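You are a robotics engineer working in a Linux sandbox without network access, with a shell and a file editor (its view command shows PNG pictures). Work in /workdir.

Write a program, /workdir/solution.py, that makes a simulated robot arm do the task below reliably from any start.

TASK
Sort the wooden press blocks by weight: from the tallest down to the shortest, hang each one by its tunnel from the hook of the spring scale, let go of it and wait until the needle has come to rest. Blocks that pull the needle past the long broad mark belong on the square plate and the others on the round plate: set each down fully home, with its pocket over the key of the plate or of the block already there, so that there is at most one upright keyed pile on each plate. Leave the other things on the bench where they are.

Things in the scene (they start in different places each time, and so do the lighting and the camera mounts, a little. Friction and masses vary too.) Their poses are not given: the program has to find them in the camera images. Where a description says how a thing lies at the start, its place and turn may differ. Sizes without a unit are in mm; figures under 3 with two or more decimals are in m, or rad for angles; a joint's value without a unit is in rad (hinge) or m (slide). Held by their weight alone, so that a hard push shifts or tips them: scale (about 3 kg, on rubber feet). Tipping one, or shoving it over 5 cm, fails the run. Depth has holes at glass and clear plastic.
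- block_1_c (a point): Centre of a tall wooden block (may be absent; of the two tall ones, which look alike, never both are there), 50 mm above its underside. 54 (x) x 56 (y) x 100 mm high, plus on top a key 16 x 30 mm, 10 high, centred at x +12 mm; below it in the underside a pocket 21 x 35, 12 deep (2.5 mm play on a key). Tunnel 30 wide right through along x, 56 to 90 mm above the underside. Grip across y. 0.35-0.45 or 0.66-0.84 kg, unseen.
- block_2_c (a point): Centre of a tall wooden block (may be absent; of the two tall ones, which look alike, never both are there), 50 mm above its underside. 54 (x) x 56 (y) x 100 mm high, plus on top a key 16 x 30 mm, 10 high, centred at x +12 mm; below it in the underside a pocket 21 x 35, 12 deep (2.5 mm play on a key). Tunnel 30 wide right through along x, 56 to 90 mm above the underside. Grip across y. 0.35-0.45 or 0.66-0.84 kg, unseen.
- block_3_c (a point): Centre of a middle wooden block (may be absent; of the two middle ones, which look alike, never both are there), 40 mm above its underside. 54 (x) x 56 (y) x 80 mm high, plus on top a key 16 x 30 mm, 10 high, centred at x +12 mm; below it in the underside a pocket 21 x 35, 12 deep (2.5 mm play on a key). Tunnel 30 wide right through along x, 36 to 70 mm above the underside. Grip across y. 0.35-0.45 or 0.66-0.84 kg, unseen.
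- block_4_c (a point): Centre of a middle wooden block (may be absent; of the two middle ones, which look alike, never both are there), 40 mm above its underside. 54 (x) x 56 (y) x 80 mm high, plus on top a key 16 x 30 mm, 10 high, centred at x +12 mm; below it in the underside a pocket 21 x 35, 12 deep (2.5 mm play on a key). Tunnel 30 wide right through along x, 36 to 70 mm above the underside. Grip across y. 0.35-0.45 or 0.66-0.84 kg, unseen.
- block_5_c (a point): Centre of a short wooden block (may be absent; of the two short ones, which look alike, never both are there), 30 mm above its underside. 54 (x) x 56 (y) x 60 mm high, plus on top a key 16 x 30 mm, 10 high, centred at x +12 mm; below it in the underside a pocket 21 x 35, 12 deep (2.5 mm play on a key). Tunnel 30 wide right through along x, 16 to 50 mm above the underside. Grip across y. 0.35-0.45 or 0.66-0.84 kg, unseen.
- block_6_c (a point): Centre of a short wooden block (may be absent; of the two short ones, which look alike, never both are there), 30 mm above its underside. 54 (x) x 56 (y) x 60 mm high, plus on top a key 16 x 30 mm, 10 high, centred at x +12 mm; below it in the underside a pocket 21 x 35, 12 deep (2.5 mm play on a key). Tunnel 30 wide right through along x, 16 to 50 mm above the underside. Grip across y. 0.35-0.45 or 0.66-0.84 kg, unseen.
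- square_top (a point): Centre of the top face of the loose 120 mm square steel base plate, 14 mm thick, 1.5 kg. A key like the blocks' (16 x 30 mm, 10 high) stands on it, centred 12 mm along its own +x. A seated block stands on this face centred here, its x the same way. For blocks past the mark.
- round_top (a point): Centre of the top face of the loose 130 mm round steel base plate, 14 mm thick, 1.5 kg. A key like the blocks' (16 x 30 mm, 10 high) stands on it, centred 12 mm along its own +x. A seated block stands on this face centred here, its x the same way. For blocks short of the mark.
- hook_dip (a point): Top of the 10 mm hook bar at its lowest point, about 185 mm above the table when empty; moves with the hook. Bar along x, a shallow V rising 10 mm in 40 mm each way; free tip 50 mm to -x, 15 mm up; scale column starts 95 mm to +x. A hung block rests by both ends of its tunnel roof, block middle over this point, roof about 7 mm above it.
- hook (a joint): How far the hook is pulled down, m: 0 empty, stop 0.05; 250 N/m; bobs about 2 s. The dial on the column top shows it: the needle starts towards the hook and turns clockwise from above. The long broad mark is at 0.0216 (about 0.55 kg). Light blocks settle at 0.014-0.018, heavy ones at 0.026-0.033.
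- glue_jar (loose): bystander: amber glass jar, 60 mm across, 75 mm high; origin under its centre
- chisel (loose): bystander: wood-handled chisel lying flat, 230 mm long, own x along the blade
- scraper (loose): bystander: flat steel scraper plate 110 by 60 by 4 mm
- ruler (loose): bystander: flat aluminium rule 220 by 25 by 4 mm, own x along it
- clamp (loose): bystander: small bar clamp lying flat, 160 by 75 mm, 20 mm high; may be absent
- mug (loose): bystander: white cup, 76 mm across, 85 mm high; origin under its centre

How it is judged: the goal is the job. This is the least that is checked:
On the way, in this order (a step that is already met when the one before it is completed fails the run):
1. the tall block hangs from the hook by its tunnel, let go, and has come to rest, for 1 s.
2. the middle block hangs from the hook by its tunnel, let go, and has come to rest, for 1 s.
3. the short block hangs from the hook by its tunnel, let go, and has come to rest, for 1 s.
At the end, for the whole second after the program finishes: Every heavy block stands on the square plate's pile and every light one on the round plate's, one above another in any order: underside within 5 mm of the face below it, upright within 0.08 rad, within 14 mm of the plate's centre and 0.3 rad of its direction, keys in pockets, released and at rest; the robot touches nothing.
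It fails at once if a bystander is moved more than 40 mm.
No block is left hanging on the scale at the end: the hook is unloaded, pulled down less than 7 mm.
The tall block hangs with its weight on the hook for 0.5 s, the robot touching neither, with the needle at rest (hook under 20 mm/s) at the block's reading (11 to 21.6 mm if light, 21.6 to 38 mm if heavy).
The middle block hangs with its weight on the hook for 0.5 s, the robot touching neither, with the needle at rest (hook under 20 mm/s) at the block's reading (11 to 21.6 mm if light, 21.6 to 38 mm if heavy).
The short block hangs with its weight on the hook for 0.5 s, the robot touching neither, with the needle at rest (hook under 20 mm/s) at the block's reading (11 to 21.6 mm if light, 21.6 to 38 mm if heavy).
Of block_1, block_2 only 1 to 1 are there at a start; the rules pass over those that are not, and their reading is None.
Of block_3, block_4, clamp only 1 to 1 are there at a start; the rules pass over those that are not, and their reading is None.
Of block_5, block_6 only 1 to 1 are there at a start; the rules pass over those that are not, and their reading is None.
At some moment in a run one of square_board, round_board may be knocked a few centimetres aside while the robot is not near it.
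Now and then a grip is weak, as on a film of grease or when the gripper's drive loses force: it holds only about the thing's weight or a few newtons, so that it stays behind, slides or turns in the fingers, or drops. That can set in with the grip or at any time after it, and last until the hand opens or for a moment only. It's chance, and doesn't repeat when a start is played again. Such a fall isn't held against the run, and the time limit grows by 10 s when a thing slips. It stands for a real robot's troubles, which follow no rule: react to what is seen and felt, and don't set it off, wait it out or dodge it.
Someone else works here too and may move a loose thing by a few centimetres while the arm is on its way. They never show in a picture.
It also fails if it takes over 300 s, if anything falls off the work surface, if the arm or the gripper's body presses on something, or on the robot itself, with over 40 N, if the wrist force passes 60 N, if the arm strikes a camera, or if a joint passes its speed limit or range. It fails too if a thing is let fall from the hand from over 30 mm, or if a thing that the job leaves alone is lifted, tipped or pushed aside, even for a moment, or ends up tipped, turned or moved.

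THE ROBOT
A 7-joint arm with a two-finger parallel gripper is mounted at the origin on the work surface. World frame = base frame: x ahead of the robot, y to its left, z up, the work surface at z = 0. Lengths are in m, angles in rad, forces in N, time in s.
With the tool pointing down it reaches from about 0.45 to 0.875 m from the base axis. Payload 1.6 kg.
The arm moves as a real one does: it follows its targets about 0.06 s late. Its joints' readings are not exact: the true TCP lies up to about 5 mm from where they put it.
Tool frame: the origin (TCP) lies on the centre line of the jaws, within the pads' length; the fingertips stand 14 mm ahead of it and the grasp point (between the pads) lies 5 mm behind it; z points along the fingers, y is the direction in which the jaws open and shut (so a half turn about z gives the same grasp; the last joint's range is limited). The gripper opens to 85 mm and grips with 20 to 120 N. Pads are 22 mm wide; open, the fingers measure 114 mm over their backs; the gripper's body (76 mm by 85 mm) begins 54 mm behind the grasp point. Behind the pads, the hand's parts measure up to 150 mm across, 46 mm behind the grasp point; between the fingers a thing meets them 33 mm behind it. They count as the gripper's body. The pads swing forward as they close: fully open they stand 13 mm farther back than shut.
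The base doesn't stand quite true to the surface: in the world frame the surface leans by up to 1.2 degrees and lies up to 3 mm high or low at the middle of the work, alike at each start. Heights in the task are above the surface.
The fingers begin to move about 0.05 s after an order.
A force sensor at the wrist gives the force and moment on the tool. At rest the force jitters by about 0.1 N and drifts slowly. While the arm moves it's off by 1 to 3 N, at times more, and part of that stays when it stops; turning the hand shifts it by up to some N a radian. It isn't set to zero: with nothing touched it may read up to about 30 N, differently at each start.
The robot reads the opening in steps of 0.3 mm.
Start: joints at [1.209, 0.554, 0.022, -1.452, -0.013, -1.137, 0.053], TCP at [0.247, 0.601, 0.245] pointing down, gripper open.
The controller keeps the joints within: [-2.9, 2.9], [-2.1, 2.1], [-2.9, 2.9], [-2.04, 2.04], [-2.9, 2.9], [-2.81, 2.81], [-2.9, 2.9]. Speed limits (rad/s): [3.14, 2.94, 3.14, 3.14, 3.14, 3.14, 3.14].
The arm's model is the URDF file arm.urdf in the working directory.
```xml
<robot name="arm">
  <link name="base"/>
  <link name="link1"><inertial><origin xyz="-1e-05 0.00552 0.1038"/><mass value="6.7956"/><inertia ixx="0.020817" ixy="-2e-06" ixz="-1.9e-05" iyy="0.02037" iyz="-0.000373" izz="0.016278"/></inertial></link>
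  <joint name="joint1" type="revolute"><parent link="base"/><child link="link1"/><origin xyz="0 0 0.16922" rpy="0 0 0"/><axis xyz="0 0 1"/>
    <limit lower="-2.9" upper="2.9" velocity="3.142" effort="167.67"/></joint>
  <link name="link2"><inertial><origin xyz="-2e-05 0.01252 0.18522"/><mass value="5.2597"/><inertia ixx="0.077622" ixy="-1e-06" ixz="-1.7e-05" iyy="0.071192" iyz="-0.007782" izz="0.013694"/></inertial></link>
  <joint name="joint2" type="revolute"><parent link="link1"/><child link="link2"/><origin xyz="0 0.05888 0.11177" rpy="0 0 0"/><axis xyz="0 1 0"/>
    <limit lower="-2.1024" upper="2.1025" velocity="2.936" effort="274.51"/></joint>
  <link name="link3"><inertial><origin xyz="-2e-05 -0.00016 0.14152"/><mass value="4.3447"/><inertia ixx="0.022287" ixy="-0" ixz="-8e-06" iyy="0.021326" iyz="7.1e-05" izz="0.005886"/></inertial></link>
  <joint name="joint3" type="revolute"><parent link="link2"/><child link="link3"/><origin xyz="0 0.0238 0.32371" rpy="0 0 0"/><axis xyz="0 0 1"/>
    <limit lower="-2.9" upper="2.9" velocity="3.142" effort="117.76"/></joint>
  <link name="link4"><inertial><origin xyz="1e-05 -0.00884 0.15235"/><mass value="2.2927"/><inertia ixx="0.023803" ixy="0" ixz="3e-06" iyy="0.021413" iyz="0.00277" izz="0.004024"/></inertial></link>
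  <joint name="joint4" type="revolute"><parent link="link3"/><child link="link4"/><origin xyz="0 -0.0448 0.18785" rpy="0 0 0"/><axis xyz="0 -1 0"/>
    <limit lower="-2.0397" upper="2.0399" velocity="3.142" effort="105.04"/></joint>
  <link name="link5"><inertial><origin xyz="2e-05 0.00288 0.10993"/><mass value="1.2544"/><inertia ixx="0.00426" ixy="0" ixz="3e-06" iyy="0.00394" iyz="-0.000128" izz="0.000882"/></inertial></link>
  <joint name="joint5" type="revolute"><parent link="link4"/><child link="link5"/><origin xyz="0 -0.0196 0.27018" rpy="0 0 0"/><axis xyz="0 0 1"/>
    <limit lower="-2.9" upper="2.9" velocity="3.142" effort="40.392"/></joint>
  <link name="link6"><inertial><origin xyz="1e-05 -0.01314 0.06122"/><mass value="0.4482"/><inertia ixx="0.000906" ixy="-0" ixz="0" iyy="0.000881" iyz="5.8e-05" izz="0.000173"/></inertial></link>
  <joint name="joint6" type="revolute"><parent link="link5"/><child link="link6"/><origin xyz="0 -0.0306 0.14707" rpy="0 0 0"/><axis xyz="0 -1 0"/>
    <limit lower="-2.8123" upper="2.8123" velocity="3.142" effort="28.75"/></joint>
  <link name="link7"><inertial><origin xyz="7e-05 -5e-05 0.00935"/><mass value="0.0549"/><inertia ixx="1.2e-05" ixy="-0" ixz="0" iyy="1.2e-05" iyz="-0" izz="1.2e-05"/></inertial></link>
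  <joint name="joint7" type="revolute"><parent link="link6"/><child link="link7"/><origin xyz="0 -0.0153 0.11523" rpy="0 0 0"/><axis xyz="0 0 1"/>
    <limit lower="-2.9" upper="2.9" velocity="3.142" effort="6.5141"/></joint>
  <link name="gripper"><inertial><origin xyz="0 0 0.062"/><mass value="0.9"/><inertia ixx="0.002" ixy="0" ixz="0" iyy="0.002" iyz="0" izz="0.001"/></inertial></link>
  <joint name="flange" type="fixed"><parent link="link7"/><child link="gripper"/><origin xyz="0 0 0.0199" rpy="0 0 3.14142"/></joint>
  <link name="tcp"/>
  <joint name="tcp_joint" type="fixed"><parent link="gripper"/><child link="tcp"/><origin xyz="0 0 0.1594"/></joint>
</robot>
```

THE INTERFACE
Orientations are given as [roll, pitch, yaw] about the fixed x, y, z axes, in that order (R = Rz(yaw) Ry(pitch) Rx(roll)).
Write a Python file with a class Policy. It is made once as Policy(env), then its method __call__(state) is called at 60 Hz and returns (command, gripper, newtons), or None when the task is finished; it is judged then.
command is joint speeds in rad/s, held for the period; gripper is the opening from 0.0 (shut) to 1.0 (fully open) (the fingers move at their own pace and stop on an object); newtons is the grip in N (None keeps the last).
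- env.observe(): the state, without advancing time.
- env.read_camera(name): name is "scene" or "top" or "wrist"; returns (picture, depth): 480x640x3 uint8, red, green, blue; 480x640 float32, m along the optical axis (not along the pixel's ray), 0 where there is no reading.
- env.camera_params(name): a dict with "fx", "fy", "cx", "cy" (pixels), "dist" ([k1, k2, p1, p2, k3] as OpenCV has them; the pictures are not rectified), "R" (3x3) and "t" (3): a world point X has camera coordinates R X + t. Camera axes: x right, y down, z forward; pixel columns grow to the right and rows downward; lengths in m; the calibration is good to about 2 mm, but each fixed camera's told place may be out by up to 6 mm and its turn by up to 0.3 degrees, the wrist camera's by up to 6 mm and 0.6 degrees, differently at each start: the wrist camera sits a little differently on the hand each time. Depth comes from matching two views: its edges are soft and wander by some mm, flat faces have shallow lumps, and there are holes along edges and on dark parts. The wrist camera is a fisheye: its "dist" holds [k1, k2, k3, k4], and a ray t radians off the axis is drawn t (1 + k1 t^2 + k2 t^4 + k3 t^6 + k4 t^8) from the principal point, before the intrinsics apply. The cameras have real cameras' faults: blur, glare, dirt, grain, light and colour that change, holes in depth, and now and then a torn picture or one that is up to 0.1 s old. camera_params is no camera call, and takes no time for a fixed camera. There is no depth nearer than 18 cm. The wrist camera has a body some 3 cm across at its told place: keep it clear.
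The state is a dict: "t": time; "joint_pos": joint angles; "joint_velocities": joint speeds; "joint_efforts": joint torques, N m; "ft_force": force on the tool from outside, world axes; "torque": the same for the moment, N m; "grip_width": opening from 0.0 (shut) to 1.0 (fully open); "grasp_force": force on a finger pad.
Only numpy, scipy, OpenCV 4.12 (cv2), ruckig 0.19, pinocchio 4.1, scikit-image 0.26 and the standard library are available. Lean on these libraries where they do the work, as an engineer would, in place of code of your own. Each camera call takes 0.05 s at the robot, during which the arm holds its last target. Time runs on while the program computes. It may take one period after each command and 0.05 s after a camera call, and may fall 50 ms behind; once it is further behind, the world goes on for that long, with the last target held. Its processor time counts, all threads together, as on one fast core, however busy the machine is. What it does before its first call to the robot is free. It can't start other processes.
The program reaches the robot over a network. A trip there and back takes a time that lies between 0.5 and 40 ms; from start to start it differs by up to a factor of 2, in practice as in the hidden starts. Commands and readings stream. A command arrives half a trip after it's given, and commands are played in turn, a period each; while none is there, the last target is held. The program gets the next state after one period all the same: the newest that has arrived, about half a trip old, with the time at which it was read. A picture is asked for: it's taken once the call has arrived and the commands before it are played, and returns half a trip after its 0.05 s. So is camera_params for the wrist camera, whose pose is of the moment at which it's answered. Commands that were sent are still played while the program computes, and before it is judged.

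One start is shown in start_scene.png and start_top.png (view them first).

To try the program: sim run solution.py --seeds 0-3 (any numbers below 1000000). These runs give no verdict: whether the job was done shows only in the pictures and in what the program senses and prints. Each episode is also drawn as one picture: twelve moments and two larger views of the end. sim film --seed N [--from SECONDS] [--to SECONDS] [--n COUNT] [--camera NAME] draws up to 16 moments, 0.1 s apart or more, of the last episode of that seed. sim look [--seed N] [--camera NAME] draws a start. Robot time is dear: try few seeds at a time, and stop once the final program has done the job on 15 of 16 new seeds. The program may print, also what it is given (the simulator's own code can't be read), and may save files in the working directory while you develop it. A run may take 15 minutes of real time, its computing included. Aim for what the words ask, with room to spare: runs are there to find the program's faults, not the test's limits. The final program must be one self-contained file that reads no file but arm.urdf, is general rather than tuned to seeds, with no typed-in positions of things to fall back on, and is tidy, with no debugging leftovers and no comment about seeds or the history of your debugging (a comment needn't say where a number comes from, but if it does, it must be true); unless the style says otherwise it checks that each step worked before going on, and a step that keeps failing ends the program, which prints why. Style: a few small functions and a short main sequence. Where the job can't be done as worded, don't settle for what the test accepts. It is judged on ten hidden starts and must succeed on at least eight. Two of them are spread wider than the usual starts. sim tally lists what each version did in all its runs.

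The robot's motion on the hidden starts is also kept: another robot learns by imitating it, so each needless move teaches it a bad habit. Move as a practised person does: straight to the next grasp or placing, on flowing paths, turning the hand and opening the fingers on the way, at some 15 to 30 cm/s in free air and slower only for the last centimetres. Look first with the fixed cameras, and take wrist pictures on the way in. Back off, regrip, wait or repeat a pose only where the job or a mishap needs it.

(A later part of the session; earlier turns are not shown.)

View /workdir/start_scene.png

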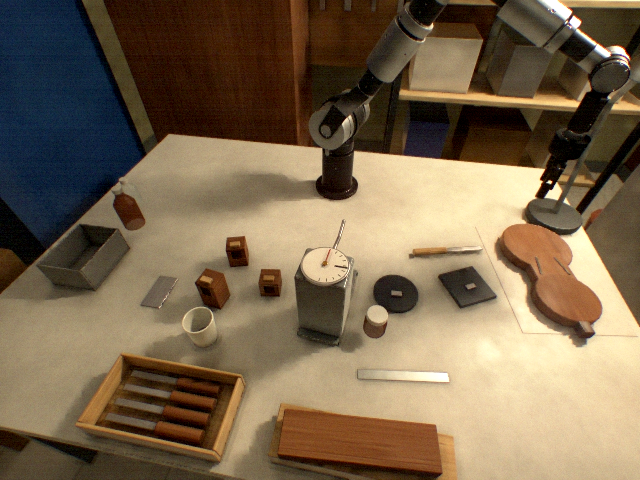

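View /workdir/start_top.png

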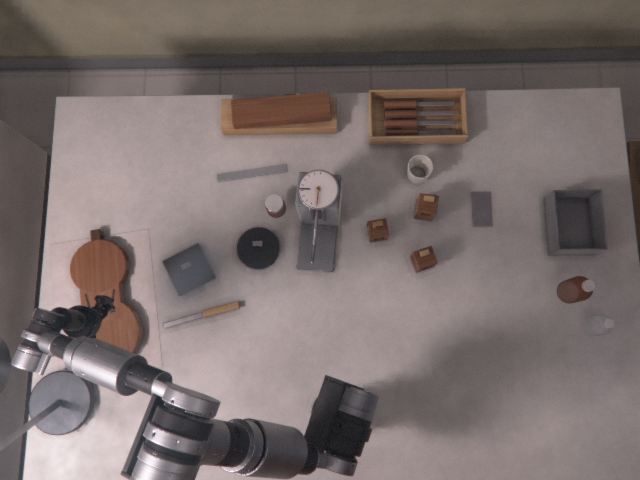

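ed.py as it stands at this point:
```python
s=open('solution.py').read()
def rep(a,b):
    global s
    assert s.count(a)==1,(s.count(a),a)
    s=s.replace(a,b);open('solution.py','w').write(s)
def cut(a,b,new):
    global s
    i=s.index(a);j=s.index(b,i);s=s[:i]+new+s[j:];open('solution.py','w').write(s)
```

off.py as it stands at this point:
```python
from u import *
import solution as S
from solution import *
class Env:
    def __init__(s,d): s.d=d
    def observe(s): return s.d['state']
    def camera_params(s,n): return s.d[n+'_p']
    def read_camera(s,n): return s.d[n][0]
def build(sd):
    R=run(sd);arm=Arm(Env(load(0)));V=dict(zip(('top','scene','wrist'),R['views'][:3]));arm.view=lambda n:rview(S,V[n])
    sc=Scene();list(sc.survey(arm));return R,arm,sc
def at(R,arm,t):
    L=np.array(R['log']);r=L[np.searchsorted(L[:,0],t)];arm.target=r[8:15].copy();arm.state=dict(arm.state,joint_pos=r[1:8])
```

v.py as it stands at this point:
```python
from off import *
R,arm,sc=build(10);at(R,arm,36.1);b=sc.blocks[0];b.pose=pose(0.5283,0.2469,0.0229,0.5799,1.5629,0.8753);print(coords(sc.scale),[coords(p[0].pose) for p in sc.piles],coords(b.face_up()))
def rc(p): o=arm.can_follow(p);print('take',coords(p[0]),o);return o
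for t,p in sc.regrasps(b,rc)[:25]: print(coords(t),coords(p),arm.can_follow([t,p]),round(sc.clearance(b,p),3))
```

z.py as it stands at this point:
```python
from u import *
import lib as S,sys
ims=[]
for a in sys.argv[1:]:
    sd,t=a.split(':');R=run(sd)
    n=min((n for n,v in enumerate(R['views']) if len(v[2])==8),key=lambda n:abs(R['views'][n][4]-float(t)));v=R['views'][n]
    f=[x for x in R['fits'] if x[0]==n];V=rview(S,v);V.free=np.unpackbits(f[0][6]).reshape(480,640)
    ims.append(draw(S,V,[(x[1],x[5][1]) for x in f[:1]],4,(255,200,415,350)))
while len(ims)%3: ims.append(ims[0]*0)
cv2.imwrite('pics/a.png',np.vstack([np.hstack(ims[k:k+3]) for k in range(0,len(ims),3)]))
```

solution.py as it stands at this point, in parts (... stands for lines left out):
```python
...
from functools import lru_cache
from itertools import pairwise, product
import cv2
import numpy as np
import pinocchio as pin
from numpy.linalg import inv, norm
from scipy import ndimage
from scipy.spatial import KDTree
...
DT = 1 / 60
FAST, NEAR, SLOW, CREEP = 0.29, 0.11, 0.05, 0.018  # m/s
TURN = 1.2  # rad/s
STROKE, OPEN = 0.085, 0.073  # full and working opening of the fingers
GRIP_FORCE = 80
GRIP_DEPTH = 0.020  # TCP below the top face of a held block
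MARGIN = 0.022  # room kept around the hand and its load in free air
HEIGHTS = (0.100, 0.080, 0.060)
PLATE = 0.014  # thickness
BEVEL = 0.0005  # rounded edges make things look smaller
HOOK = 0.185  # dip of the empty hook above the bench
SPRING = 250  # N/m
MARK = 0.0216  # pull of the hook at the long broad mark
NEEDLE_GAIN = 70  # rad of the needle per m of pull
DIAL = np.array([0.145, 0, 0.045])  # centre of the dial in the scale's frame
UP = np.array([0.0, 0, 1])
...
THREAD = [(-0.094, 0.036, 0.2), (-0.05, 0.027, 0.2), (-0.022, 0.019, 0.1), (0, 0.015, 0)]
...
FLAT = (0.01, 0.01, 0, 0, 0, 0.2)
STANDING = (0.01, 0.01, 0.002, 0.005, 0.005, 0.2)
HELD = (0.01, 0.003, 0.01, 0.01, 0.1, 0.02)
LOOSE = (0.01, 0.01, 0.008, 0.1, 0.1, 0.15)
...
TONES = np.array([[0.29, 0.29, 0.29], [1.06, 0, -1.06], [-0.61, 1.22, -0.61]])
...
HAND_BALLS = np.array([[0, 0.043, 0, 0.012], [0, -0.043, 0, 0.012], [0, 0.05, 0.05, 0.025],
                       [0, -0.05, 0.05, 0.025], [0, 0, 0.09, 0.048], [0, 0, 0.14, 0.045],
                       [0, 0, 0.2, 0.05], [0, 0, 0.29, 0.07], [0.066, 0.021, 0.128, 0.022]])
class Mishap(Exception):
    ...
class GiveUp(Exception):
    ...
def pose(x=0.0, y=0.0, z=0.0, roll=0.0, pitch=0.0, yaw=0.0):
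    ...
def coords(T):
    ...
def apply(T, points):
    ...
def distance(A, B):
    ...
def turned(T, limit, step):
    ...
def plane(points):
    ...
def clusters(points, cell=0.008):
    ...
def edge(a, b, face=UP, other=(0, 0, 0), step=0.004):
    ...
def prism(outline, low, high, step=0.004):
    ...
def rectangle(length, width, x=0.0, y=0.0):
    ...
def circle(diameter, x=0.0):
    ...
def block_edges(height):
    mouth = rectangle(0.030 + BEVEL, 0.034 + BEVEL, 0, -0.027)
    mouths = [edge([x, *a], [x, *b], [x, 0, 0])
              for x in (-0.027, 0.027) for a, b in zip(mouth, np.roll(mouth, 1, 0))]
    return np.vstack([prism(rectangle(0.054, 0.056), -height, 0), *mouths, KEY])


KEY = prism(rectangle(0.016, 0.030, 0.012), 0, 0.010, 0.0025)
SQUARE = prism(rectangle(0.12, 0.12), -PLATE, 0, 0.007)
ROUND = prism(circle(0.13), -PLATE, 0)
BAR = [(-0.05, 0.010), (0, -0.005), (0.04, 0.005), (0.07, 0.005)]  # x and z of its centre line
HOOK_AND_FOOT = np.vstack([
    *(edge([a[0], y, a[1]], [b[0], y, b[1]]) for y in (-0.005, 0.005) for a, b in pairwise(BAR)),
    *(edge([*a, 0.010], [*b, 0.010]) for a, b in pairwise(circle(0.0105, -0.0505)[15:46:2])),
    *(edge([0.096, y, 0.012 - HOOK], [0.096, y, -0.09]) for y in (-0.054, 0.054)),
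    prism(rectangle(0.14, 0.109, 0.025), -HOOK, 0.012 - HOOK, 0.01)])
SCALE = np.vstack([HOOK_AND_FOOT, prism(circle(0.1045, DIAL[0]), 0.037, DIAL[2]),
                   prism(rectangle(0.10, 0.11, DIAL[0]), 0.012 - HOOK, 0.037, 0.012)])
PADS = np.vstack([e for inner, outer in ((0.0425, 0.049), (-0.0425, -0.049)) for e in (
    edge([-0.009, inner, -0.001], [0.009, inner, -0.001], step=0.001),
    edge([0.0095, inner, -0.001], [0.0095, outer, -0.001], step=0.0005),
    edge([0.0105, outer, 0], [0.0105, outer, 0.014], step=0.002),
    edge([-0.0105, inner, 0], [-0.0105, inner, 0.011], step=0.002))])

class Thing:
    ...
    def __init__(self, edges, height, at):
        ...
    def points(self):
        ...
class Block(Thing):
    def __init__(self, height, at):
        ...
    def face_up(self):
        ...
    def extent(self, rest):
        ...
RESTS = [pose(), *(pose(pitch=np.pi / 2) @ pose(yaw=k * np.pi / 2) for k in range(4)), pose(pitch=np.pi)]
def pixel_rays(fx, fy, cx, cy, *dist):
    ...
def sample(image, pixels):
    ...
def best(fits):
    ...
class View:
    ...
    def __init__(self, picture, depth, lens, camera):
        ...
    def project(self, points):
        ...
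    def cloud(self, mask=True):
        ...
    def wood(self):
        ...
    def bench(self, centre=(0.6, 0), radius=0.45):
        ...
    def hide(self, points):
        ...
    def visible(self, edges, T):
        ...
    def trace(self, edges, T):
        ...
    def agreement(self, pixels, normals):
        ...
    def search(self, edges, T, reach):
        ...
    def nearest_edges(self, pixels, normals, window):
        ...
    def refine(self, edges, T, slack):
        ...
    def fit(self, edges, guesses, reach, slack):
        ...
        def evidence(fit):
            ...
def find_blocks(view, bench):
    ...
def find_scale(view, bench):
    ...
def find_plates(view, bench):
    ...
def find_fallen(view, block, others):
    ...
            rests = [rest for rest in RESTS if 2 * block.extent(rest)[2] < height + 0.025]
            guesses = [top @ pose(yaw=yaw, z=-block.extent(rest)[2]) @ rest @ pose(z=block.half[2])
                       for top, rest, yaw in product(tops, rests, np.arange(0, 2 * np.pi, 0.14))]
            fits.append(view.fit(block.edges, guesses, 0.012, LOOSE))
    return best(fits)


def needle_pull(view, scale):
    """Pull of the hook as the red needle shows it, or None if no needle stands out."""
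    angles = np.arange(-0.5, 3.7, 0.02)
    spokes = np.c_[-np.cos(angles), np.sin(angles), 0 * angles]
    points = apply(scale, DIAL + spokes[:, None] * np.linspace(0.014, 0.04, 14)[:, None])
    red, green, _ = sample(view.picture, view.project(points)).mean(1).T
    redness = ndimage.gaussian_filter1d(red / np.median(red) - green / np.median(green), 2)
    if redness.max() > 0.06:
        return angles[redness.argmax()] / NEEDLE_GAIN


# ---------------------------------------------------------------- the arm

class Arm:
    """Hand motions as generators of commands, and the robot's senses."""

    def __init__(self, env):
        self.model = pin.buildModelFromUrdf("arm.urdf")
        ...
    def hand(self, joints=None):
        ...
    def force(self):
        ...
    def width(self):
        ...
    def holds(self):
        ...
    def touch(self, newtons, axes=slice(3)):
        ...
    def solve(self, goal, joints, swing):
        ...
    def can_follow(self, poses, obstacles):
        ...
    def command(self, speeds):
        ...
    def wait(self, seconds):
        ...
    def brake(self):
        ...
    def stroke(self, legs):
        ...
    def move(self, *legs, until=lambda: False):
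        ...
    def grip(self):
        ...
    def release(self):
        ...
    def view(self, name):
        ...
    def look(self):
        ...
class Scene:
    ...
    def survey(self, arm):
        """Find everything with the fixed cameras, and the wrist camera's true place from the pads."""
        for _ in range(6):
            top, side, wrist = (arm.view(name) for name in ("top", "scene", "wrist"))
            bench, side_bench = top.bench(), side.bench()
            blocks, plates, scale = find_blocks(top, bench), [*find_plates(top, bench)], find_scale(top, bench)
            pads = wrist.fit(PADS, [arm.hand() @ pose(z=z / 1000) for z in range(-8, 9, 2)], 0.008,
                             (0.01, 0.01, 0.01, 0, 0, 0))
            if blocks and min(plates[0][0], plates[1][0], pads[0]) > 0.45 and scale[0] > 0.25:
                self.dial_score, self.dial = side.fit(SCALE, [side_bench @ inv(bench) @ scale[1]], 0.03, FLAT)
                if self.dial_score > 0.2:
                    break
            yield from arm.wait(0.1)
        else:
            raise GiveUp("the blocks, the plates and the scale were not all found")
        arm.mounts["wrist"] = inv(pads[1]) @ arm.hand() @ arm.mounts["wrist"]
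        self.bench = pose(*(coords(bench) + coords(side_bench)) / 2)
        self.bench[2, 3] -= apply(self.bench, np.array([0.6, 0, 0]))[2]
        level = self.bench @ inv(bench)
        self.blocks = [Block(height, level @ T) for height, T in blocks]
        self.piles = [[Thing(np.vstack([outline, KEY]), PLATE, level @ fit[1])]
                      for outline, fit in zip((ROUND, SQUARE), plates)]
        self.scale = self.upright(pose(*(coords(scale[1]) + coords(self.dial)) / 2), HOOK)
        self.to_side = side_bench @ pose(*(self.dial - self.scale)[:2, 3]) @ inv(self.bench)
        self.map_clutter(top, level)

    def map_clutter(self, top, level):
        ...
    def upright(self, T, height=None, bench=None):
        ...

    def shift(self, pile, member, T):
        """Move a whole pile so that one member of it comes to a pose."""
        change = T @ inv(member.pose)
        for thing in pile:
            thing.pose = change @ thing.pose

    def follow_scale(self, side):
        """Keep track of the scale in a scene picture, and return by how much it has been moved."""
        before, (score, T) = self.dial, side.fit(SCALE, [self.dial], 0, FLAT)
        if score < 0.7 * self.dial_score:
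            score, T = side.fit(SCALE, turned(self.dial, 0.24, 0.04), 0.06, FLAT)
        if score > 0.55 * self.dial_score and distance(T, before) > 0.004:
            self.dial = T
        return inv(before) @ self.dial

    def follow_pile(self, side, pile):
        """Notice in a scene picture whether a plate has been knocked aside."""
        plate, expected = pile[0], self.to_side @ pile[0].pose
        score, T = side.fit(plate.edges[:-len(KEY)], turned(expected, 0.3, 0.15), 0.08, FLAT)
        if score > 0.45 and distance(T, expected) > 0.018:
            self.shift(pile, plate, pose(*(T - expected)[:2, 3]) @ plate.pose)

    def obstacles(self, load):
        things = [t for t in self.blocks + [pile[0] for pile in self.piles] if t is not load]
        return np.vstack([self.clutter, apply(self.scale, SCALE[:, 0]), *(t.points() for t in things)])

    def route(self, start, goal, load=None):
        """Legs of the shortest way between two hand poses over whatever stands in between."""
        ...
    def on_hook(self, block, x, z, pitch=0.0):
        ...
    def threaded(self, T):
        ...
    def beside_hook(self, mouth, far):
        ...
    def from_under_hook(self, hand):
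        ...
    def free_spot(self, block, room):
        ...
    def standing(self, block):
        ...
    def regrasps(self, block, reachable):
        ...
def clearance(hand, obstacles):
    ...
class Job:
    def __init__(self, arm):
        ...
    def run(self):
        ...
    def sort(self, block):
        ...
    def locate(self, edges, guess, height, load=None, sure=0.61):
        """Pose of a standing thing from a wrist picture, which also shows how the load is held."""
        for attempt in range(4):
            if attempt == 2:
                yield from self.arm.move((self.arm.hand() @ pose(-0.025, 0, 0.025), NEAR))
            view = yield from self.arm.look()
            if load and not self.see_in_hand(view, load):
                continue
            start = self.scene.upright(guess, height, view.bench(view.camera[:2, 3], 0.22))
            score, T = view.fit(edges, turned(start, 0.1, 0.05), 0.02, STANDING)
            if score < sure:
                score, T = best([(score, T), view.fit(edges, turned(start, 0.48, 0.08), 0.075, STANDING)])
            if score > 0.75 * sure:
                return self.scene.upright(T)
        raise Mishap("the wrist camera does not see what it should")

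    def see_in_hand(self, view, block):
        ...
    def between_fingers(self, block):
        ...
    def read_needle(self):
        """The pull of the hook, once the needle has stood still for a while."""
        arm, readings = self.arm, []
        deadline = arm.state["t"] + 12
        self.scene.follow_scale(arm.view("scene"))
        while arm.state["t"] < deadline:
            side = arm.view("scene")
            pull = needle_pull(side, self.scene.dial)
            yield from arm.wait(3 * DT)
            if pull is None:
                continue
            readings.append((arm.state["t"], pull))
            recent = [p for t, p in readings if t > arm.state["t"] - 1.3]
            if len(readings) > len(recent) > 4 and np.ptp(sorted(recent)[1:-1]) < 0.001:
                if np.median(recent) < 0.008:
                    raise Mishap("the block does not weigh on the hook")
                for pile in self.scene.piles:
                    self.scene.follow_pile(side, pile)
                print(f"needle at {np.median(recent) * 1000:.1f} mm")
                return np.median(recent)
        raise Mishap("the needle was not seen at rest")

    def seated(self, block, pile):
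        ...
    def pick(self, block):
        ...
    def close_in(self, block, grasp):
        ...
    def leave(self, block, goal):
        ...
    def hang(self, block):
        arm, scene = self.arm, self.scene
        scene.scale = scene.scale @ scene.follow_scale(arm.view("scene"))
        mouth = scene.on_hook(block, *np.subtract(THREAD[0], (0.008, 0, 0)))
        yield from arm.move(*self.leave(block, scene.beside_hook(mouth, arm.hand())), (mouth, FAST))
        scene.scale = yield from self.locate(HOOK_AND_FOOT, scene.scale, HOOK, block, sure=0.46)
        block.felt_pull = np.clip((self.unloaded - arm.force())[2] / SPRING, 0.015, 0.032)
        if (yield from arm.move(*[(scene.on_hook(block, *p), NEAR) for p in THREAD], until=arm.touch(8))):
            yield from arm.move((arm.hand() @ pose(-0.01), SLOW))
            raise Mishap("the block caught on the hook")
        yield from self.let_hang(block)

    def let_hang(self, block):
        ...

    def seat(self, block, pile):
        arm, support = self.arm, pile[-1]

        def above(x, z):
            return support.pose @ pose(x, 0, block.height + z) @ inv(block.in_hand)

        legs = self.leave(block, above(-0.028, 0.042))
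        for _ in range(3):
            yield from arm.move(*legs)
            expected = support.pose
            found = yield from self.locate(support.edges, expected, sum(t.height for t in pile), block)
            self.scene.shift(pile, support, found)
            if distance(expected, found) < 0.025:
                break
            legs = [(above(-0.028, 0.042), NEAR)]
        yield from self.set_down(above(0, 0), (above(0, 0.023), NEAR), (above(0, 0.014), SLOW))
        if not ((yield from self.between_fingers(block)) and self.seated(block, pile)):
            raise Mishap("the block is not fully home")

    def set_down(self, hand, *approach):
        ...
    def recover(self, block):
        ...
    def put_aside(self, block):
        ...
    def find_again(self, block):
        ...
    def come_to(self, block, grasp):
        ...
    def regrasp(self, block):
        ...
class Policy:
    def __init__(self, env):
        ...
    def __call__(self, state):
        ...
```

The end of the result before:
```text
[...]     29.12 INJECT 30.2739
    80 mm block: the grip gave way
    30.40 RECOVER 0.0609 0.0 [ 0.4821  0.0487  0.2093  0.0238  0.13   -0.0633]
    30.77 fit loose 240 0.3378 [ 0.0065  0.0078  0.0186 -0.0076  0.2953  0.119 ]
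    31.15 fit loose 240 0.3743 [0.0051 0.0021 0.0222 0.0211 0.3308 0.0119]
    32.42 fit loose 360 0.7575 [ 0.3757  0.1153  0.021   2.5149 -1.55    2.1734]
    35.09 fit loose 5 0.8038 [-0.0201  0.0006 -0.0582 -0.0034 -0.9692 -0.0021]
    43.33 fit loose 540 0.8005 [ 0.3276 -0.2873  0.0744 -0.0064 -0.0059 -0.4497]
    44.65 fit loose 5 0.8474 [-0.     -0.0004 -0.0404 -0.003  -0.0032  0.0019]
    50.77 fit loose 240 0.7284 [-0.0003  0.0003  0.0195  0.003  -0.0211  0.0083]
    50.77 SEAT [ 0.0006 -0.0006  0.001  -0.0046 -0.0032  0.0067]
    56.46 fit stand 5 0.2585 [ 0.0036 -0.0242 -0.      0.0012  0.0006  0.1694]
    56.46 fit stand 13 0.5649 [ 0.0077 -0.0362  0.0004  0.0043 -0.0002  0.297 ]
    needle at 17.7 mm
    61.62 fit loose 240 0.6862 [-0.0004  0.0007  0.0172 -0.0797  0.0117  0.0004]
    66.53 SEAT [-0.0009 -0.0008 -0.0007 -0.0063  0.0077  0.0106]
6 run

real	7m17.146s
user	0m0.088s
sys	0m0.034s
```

```bash
cd /workdir; python3 - <<'E'
from ed import *
cut("def needle_pull","# ---------------------------------------------------------------- the arm",'''def dial_colours(view, scale, angles, inner, outer):
    """Darkness and redness of the dial between two radii, at these angles clockwise from the hook."""
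    spokes = np.c_[-np.cos(angles), np.sin(angles), 0 * angles]
    points = apply(scale, DIAL + spokes[:, None] * np.linspace(inner, outer, 14)[:, None])
    colours = ndimage.gaussian_filter1d(sample(view.picture, view.project(points)).mean(1), 2, axis=0)
    red, green, _ = (colours / (np.median(colours, axis=0) + 1e-6)).T
    return 1 - red, red - green


def find_dial(view, guess, reach):
    """Fit of the scale by its dial: placed by the rim, turned by the long broad mark."""
    score, scale = view.fit(RIM, [guess], reach, (0.01, 0.01, 0, 0, 0, 0))
    turns = np.arange(-0.5, 0.5, 0.02)
    darkness, redness = dial_colours(view, scale, MARK * NEEDLE_GAIN - turns, 0.026, 0.04)
    return score, scale @ pose(*DIAL, yaw=turns[np.argmax(darkness - 2 * redness.clip(0))]) @ pose(*-DIAL)


def needle_pull(view, scale):
    """Pull of the hook as the red needle shows it, or None if no needle stands out."""
    angles = np.arange(-0.5, 3.7, 0.02)
    redness = dial_colours(view, scale, angles, 0.014, 0.04)[1]
    if redness.max() > 0.06:
        return angles[redness.argmax()] / NEEDLE_GAIN


''')
rep('''SCALE = np.vstack([HOOK_AND_FOOT, prism(circle(0.1045, DIAL[0]), 0.037, DIAL[2]),
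                   prism(''','''RIM = prism(circle(0.1045, DIAL[0]), 0.037, DIAL[2])
SCALE = np.vstack([HOOK_AND_FOOT, RIM, prism(''')
E
cat > v.py <<'E'
from off import *
ims=[]
for sd in(101,102,104,105,106,107,10,11,12,13,14,15,16):
    R=run(sd);t=rview(S,R['views'][0]);s=rview(S,R['views'][1]);B=t.bench();G=s.bench()@inv(B)@find_scale(t,B)[1];sc,T0=find_dial(s,G,.03);o=[]
    for v in [v for v in R['views'] if abs(v[2][0]-329.5)<1][1::3]:
        V=rview(S,v);a,T=find_dial(V,T0,.06);o.append([a,*(1000*coords(inv(T0@pose(*DIAL))@T@pose(*DIAL))[[0,1,5]]),1000*needle_pull(V,T)])
    o=np.array(o);print(sd,'%.2f yaw-top %.3f zero %.1f'%(sc,coords(inv(G)@T0)[5],1000*needle_pull(s,T0)),o.min(0)[:4].round(2),o.max(0)[:4].round(1),o[:,4].round(1))
    c=s.project(apply(T0,DIAL));x,y=int(c.real),int(c.imag);ims.append(draw(S,s,[(SCALE,T0)],5,(x-45,y-45,x+45,y+45)))
cv2.imwrite('pics/a.png',np.vstack([np.hstack(ims[k:k+4]) for k in(1,5,9)]))
E
python3 v.py
```

View /workdir/pics/a.png

```text
101 0.88 yaw-top -0.040 zero -0.9 [ 0.89 -0.1  -0.03  0.  ] [ 0.9 -0.  -0.   0. ] [14.9 15.7 16.  16.  16.  17.4 16.9 16.6 16.6 16.6 29.7 28.6 28.3 28.3]
102 0.71 yaw-top 0.040 zero -0.3 [  0.76  -0.42   0.12 -20.  ] [ 0.8 -0.2  0.3  0. ] [24.  24.9 26.  26.  26.  14.  14.6 14.6 14.6 14.3 29.7 28.3 28.6 28.6 28.9]
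104 0.73 yaw-top 0.020 zero 0.0 [  0.75  -0.43  -0.18 -20.  ] [ 0.8 -0.1 -0.  20. ] [24.3 24.6 25.4 26.  26.  26.  16.6 16.3 16.3 16.3 16.3 13.4 13.1 13.1 13.1]
105 0.72 yaw-top -0.060 zero -1.4 [ 0.81 -0.25  0.06  0.  ] [ 0.8  0.1  0.5 20. ] [28.3 30.6 30.6 30.3 29.7 28.9 31.1 31.4 30.9 30.6 30.6 26.3 26.  26.3 26.9 26.6]
106 0.61 yaw-top 0.020 zero 0.0 [ 0.65 -0.19 -0.72  0.  ] [ 0.7  0.1 -0.2 20. ] [13.4 14.  14.6 14.6 14.6 16.3 16.3 16.3 16.6 16.6 31.7 30.3 30.  30.  30.3]
107 0.74 yaw-top 0.020 zero 0.0 [ 0.78 -0.27  0.04  0.  ] [ 0.8 -0.   0.1  0. ] [14.6 15.1 15.1 15.1 15.1 30.9 29.4 29.7 30.  30. ]
10 0.85 yaw-top 0.000 zero -0.6 [ 0.85 -0.21 -0.02  0.  ] [ 0.9 -0.   0.1  0. ] [-0.6 14.  13.7 13.7 13.7 13.7 14.3 14.  13.7 13.7 13.7]
11 0.79 yaw-top 0.100 zero 0.6 [  0.76  -0.86  -1.08 -40.  ] [  0.8  -0.4   0.3 -20. ] [ 0.9 27.7 25.7 25.4 25.4 25.7 12.9 13.1 13.4 13.7 13.7]
12 0.88 yaw-top -0.020 zero -0.6 [  0.89  -1.    -0.29 -20.  ] [ 0.9 -0.   0.   0. ] [-0.6 16.  15.7 15.7 15.7 15.7 27.1 27.4 28.  28.  28.  28.  30.  31.1 30.6 30.3]
13 0.80 yaw-top 0.060 zero 0.6 [  0.81 -16.27 -27.84 -20.  ] [  0.9 -16.  -27.    0. ] [ 0.6 13.1 13.4 13.4 13.4 13.4 26.  25.7 25.7 26.  26.  13.7 14.6 14.9 14.9 14.9]
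14 0.62 yaw-top -0.060 zero -1.1 [  0.61  -0.16  -0.23 -20.  ] [ 0.8  0.8  0.1 20. ] [-1.1 14.9 15.7 15.7 16.  15.7 24.6 25.7 26.3 26.6 26.3 -1.4 16.6 16.  16.  16.  16.3]
15 0.83 yaw-top 0.000 zero -0.6 [  0.8   -0.92  -0.18 -40.  ] [0.9 0.1 0.3 0. ] [-0.6 16.  15.4 15.1 15.1 15.1 26.9 28.6 28.9 28.6 28.3 -0.9 15.1 14.  14.  14.  14.3]
16 0.89 yaw-top -0.040 zero -0.9 [  0.89  -0.79  -0.08 -20.  ] [0.9 0.  0.  0. ] [-0.9 32.6 32.6 31.7 31.4 31.4 -0.9 13.4 13.1 13.1 13.1 13.1 15.4 14.9 14.9 14.9 14.9]
```

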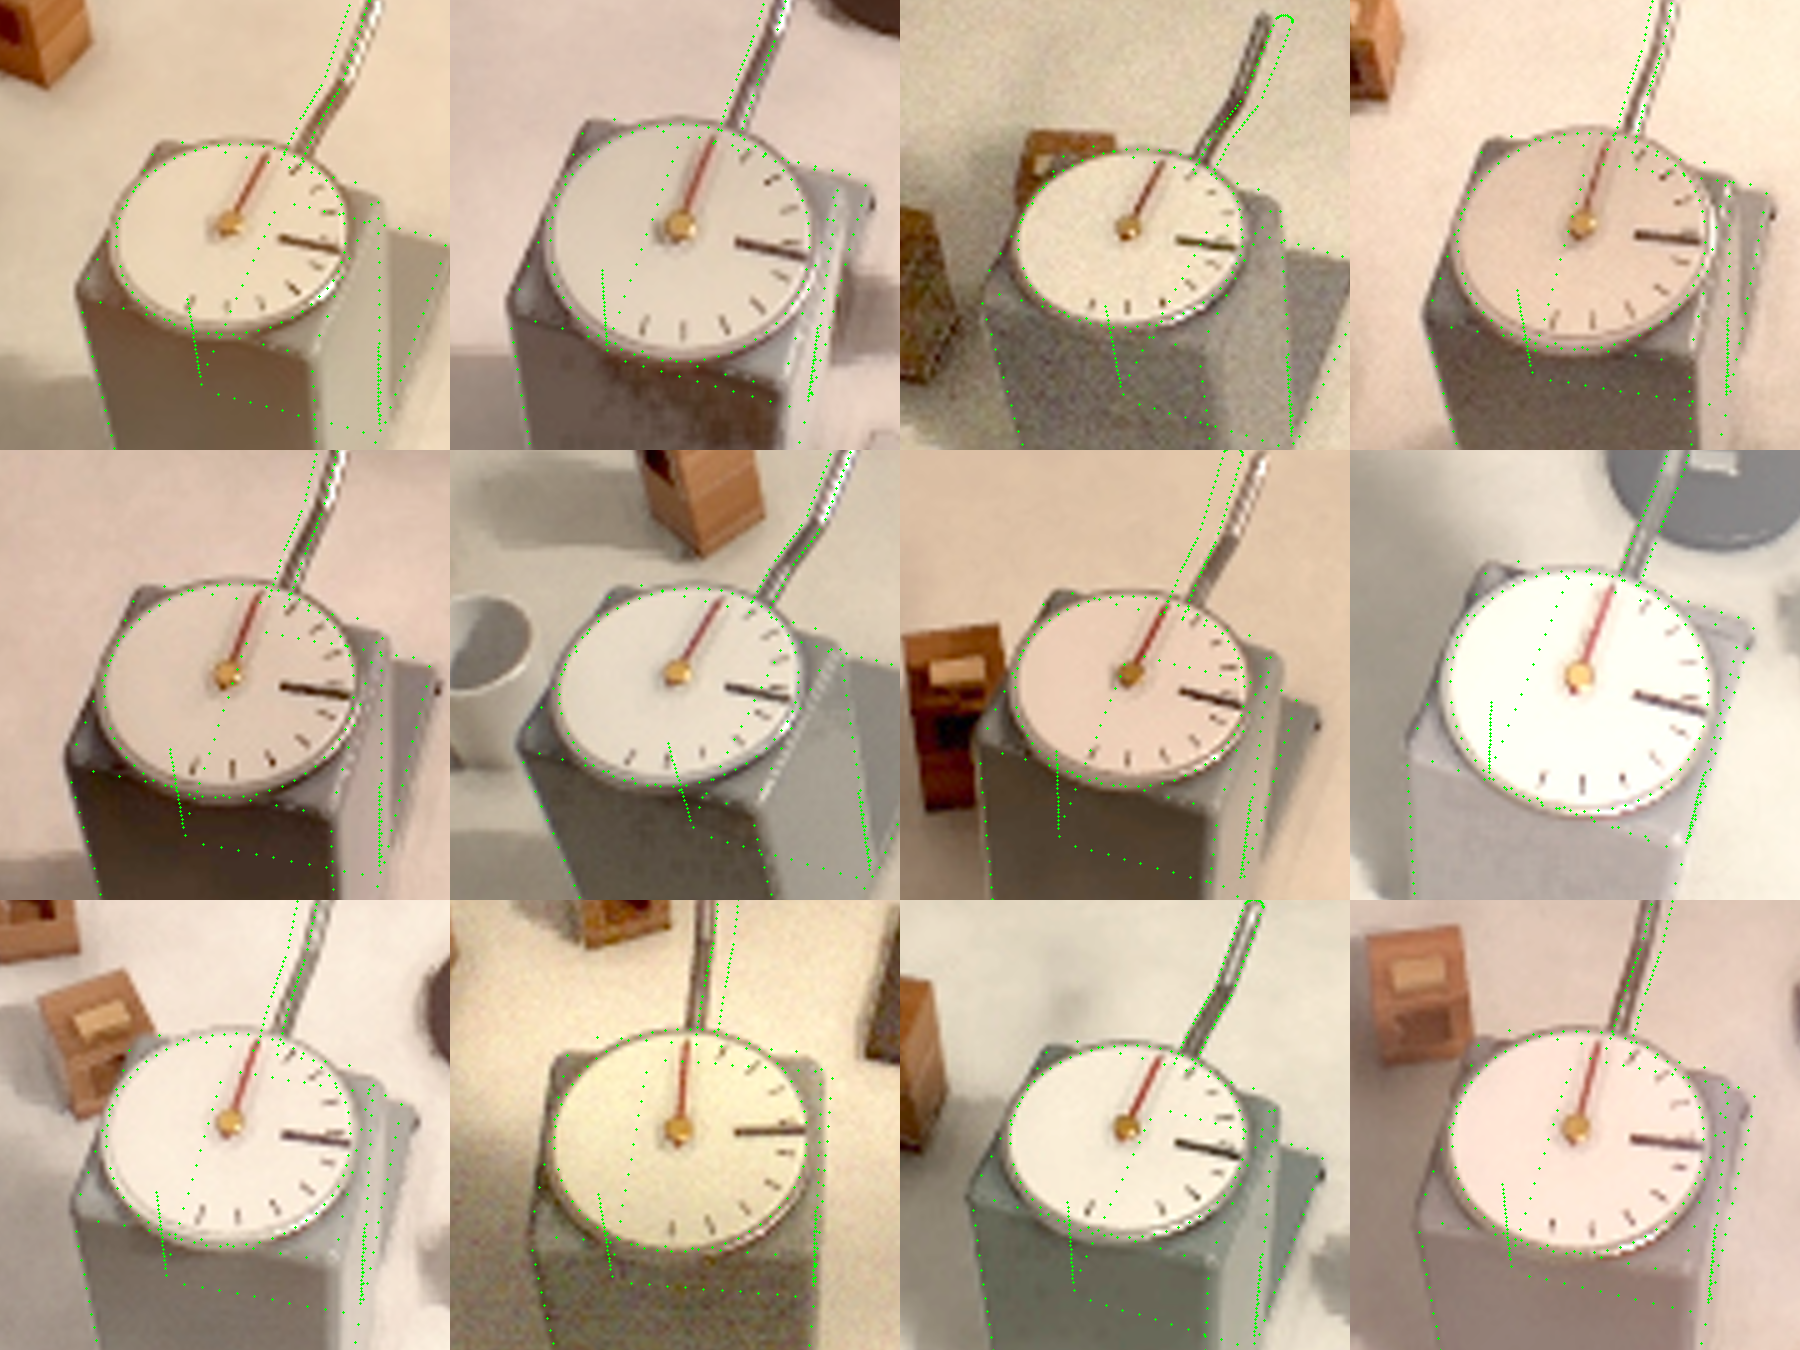

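```bash
cd /workdir; python3 - <<'E'
from ed import *
rep('''                self.dial_score, self.dial = side.fit(SCALE, [side_bench @ inv(bench) @ scale[1]], 0.03, FLAT)
                if self.dial_score > 0.2:''','''                score, self.dial = find_dial(side, side_bench @ inv(bench) @ scale[1], 0.03)
                if score > 0.35:''')
rep('''        self.scale = self.upright(pose(*(coords(scale[1]) + coords(self.dial)) / 2), HOOK)
        self.to_side = side_bench @ pose(*(self.dial - self.scale)[:2, 3]) @ inv(self.bench)
''','''        halfway = pose(*(apply(self.dial, DIAL) - apply(scale[1], DIAL))[:2] / 2)  # between the two cameras
        self.scale, self.to_side = halfway @ level @ scale[1], side_bench @ halfway @ inv(self.bench)
''')
cut("    def follow_scale","    def obstacles",'''    def follow_dial(self, side):
        """Keep track of the dial in a scene picture, and return the shift if it has been moved."""
        score, T = find_dial(side, self.dial, 0.07)
        shift = (apply(T, DIAL) - apply(self.dial, DIAL))[:2]
        if score < 0.45 or norm(shift) < 0.006:
            return pose()
        self.dial = T
        return pose(*shift)

    def follow(self, side):
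        """Notice in a scene picture whether the scale or a plate has been moved."""
        self.scale = self.follow_dial(side) @ self.scale
        for pile in self.piles:
            plate, expected = pile[0], self.to_side @ pile[0].pose
            score, T = side.fit(plate.edges[:-len(KEY)], turned(expected, 0.3, 0.15), 0.08, FLAT)
            if score > 0.45 and distance(T, expected) > 0.018:
                self.shift(pile, plate, pose(*(T - expected)[:2, 3]) @ plate.pose)

''')
rep('''        self.scene.follow_scale(arm.view("scene"))
''','')
rep('''            pull = needle_pull(side, self.scene.dial)
''','''            self.scene.follow_dial(side)
            pull = needle_pull(side, self.scene.dial)
''')
rep("                for pile in self.scene.piles:\n                    self.scene.follow_pile(side, pile)\n","")
rep('''scene.scale = scene.scale @ scene.follow_scale(arm.view("scene"))''','''scene.follow(arm.view("scene"))''')
rep('''        legs = self.leave(block, above(''','''        self.scene.follow(arm.view("scene"))
        legs = self.leave(block, above(''')
rep("0.48, 0.08), 0.075","0.48, 0.08), 0.08")
E
cp solution.py lib.py; python3 z.py 15:97.16 15:79.49 14:72.76
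```

View /workdir/pics/a.png

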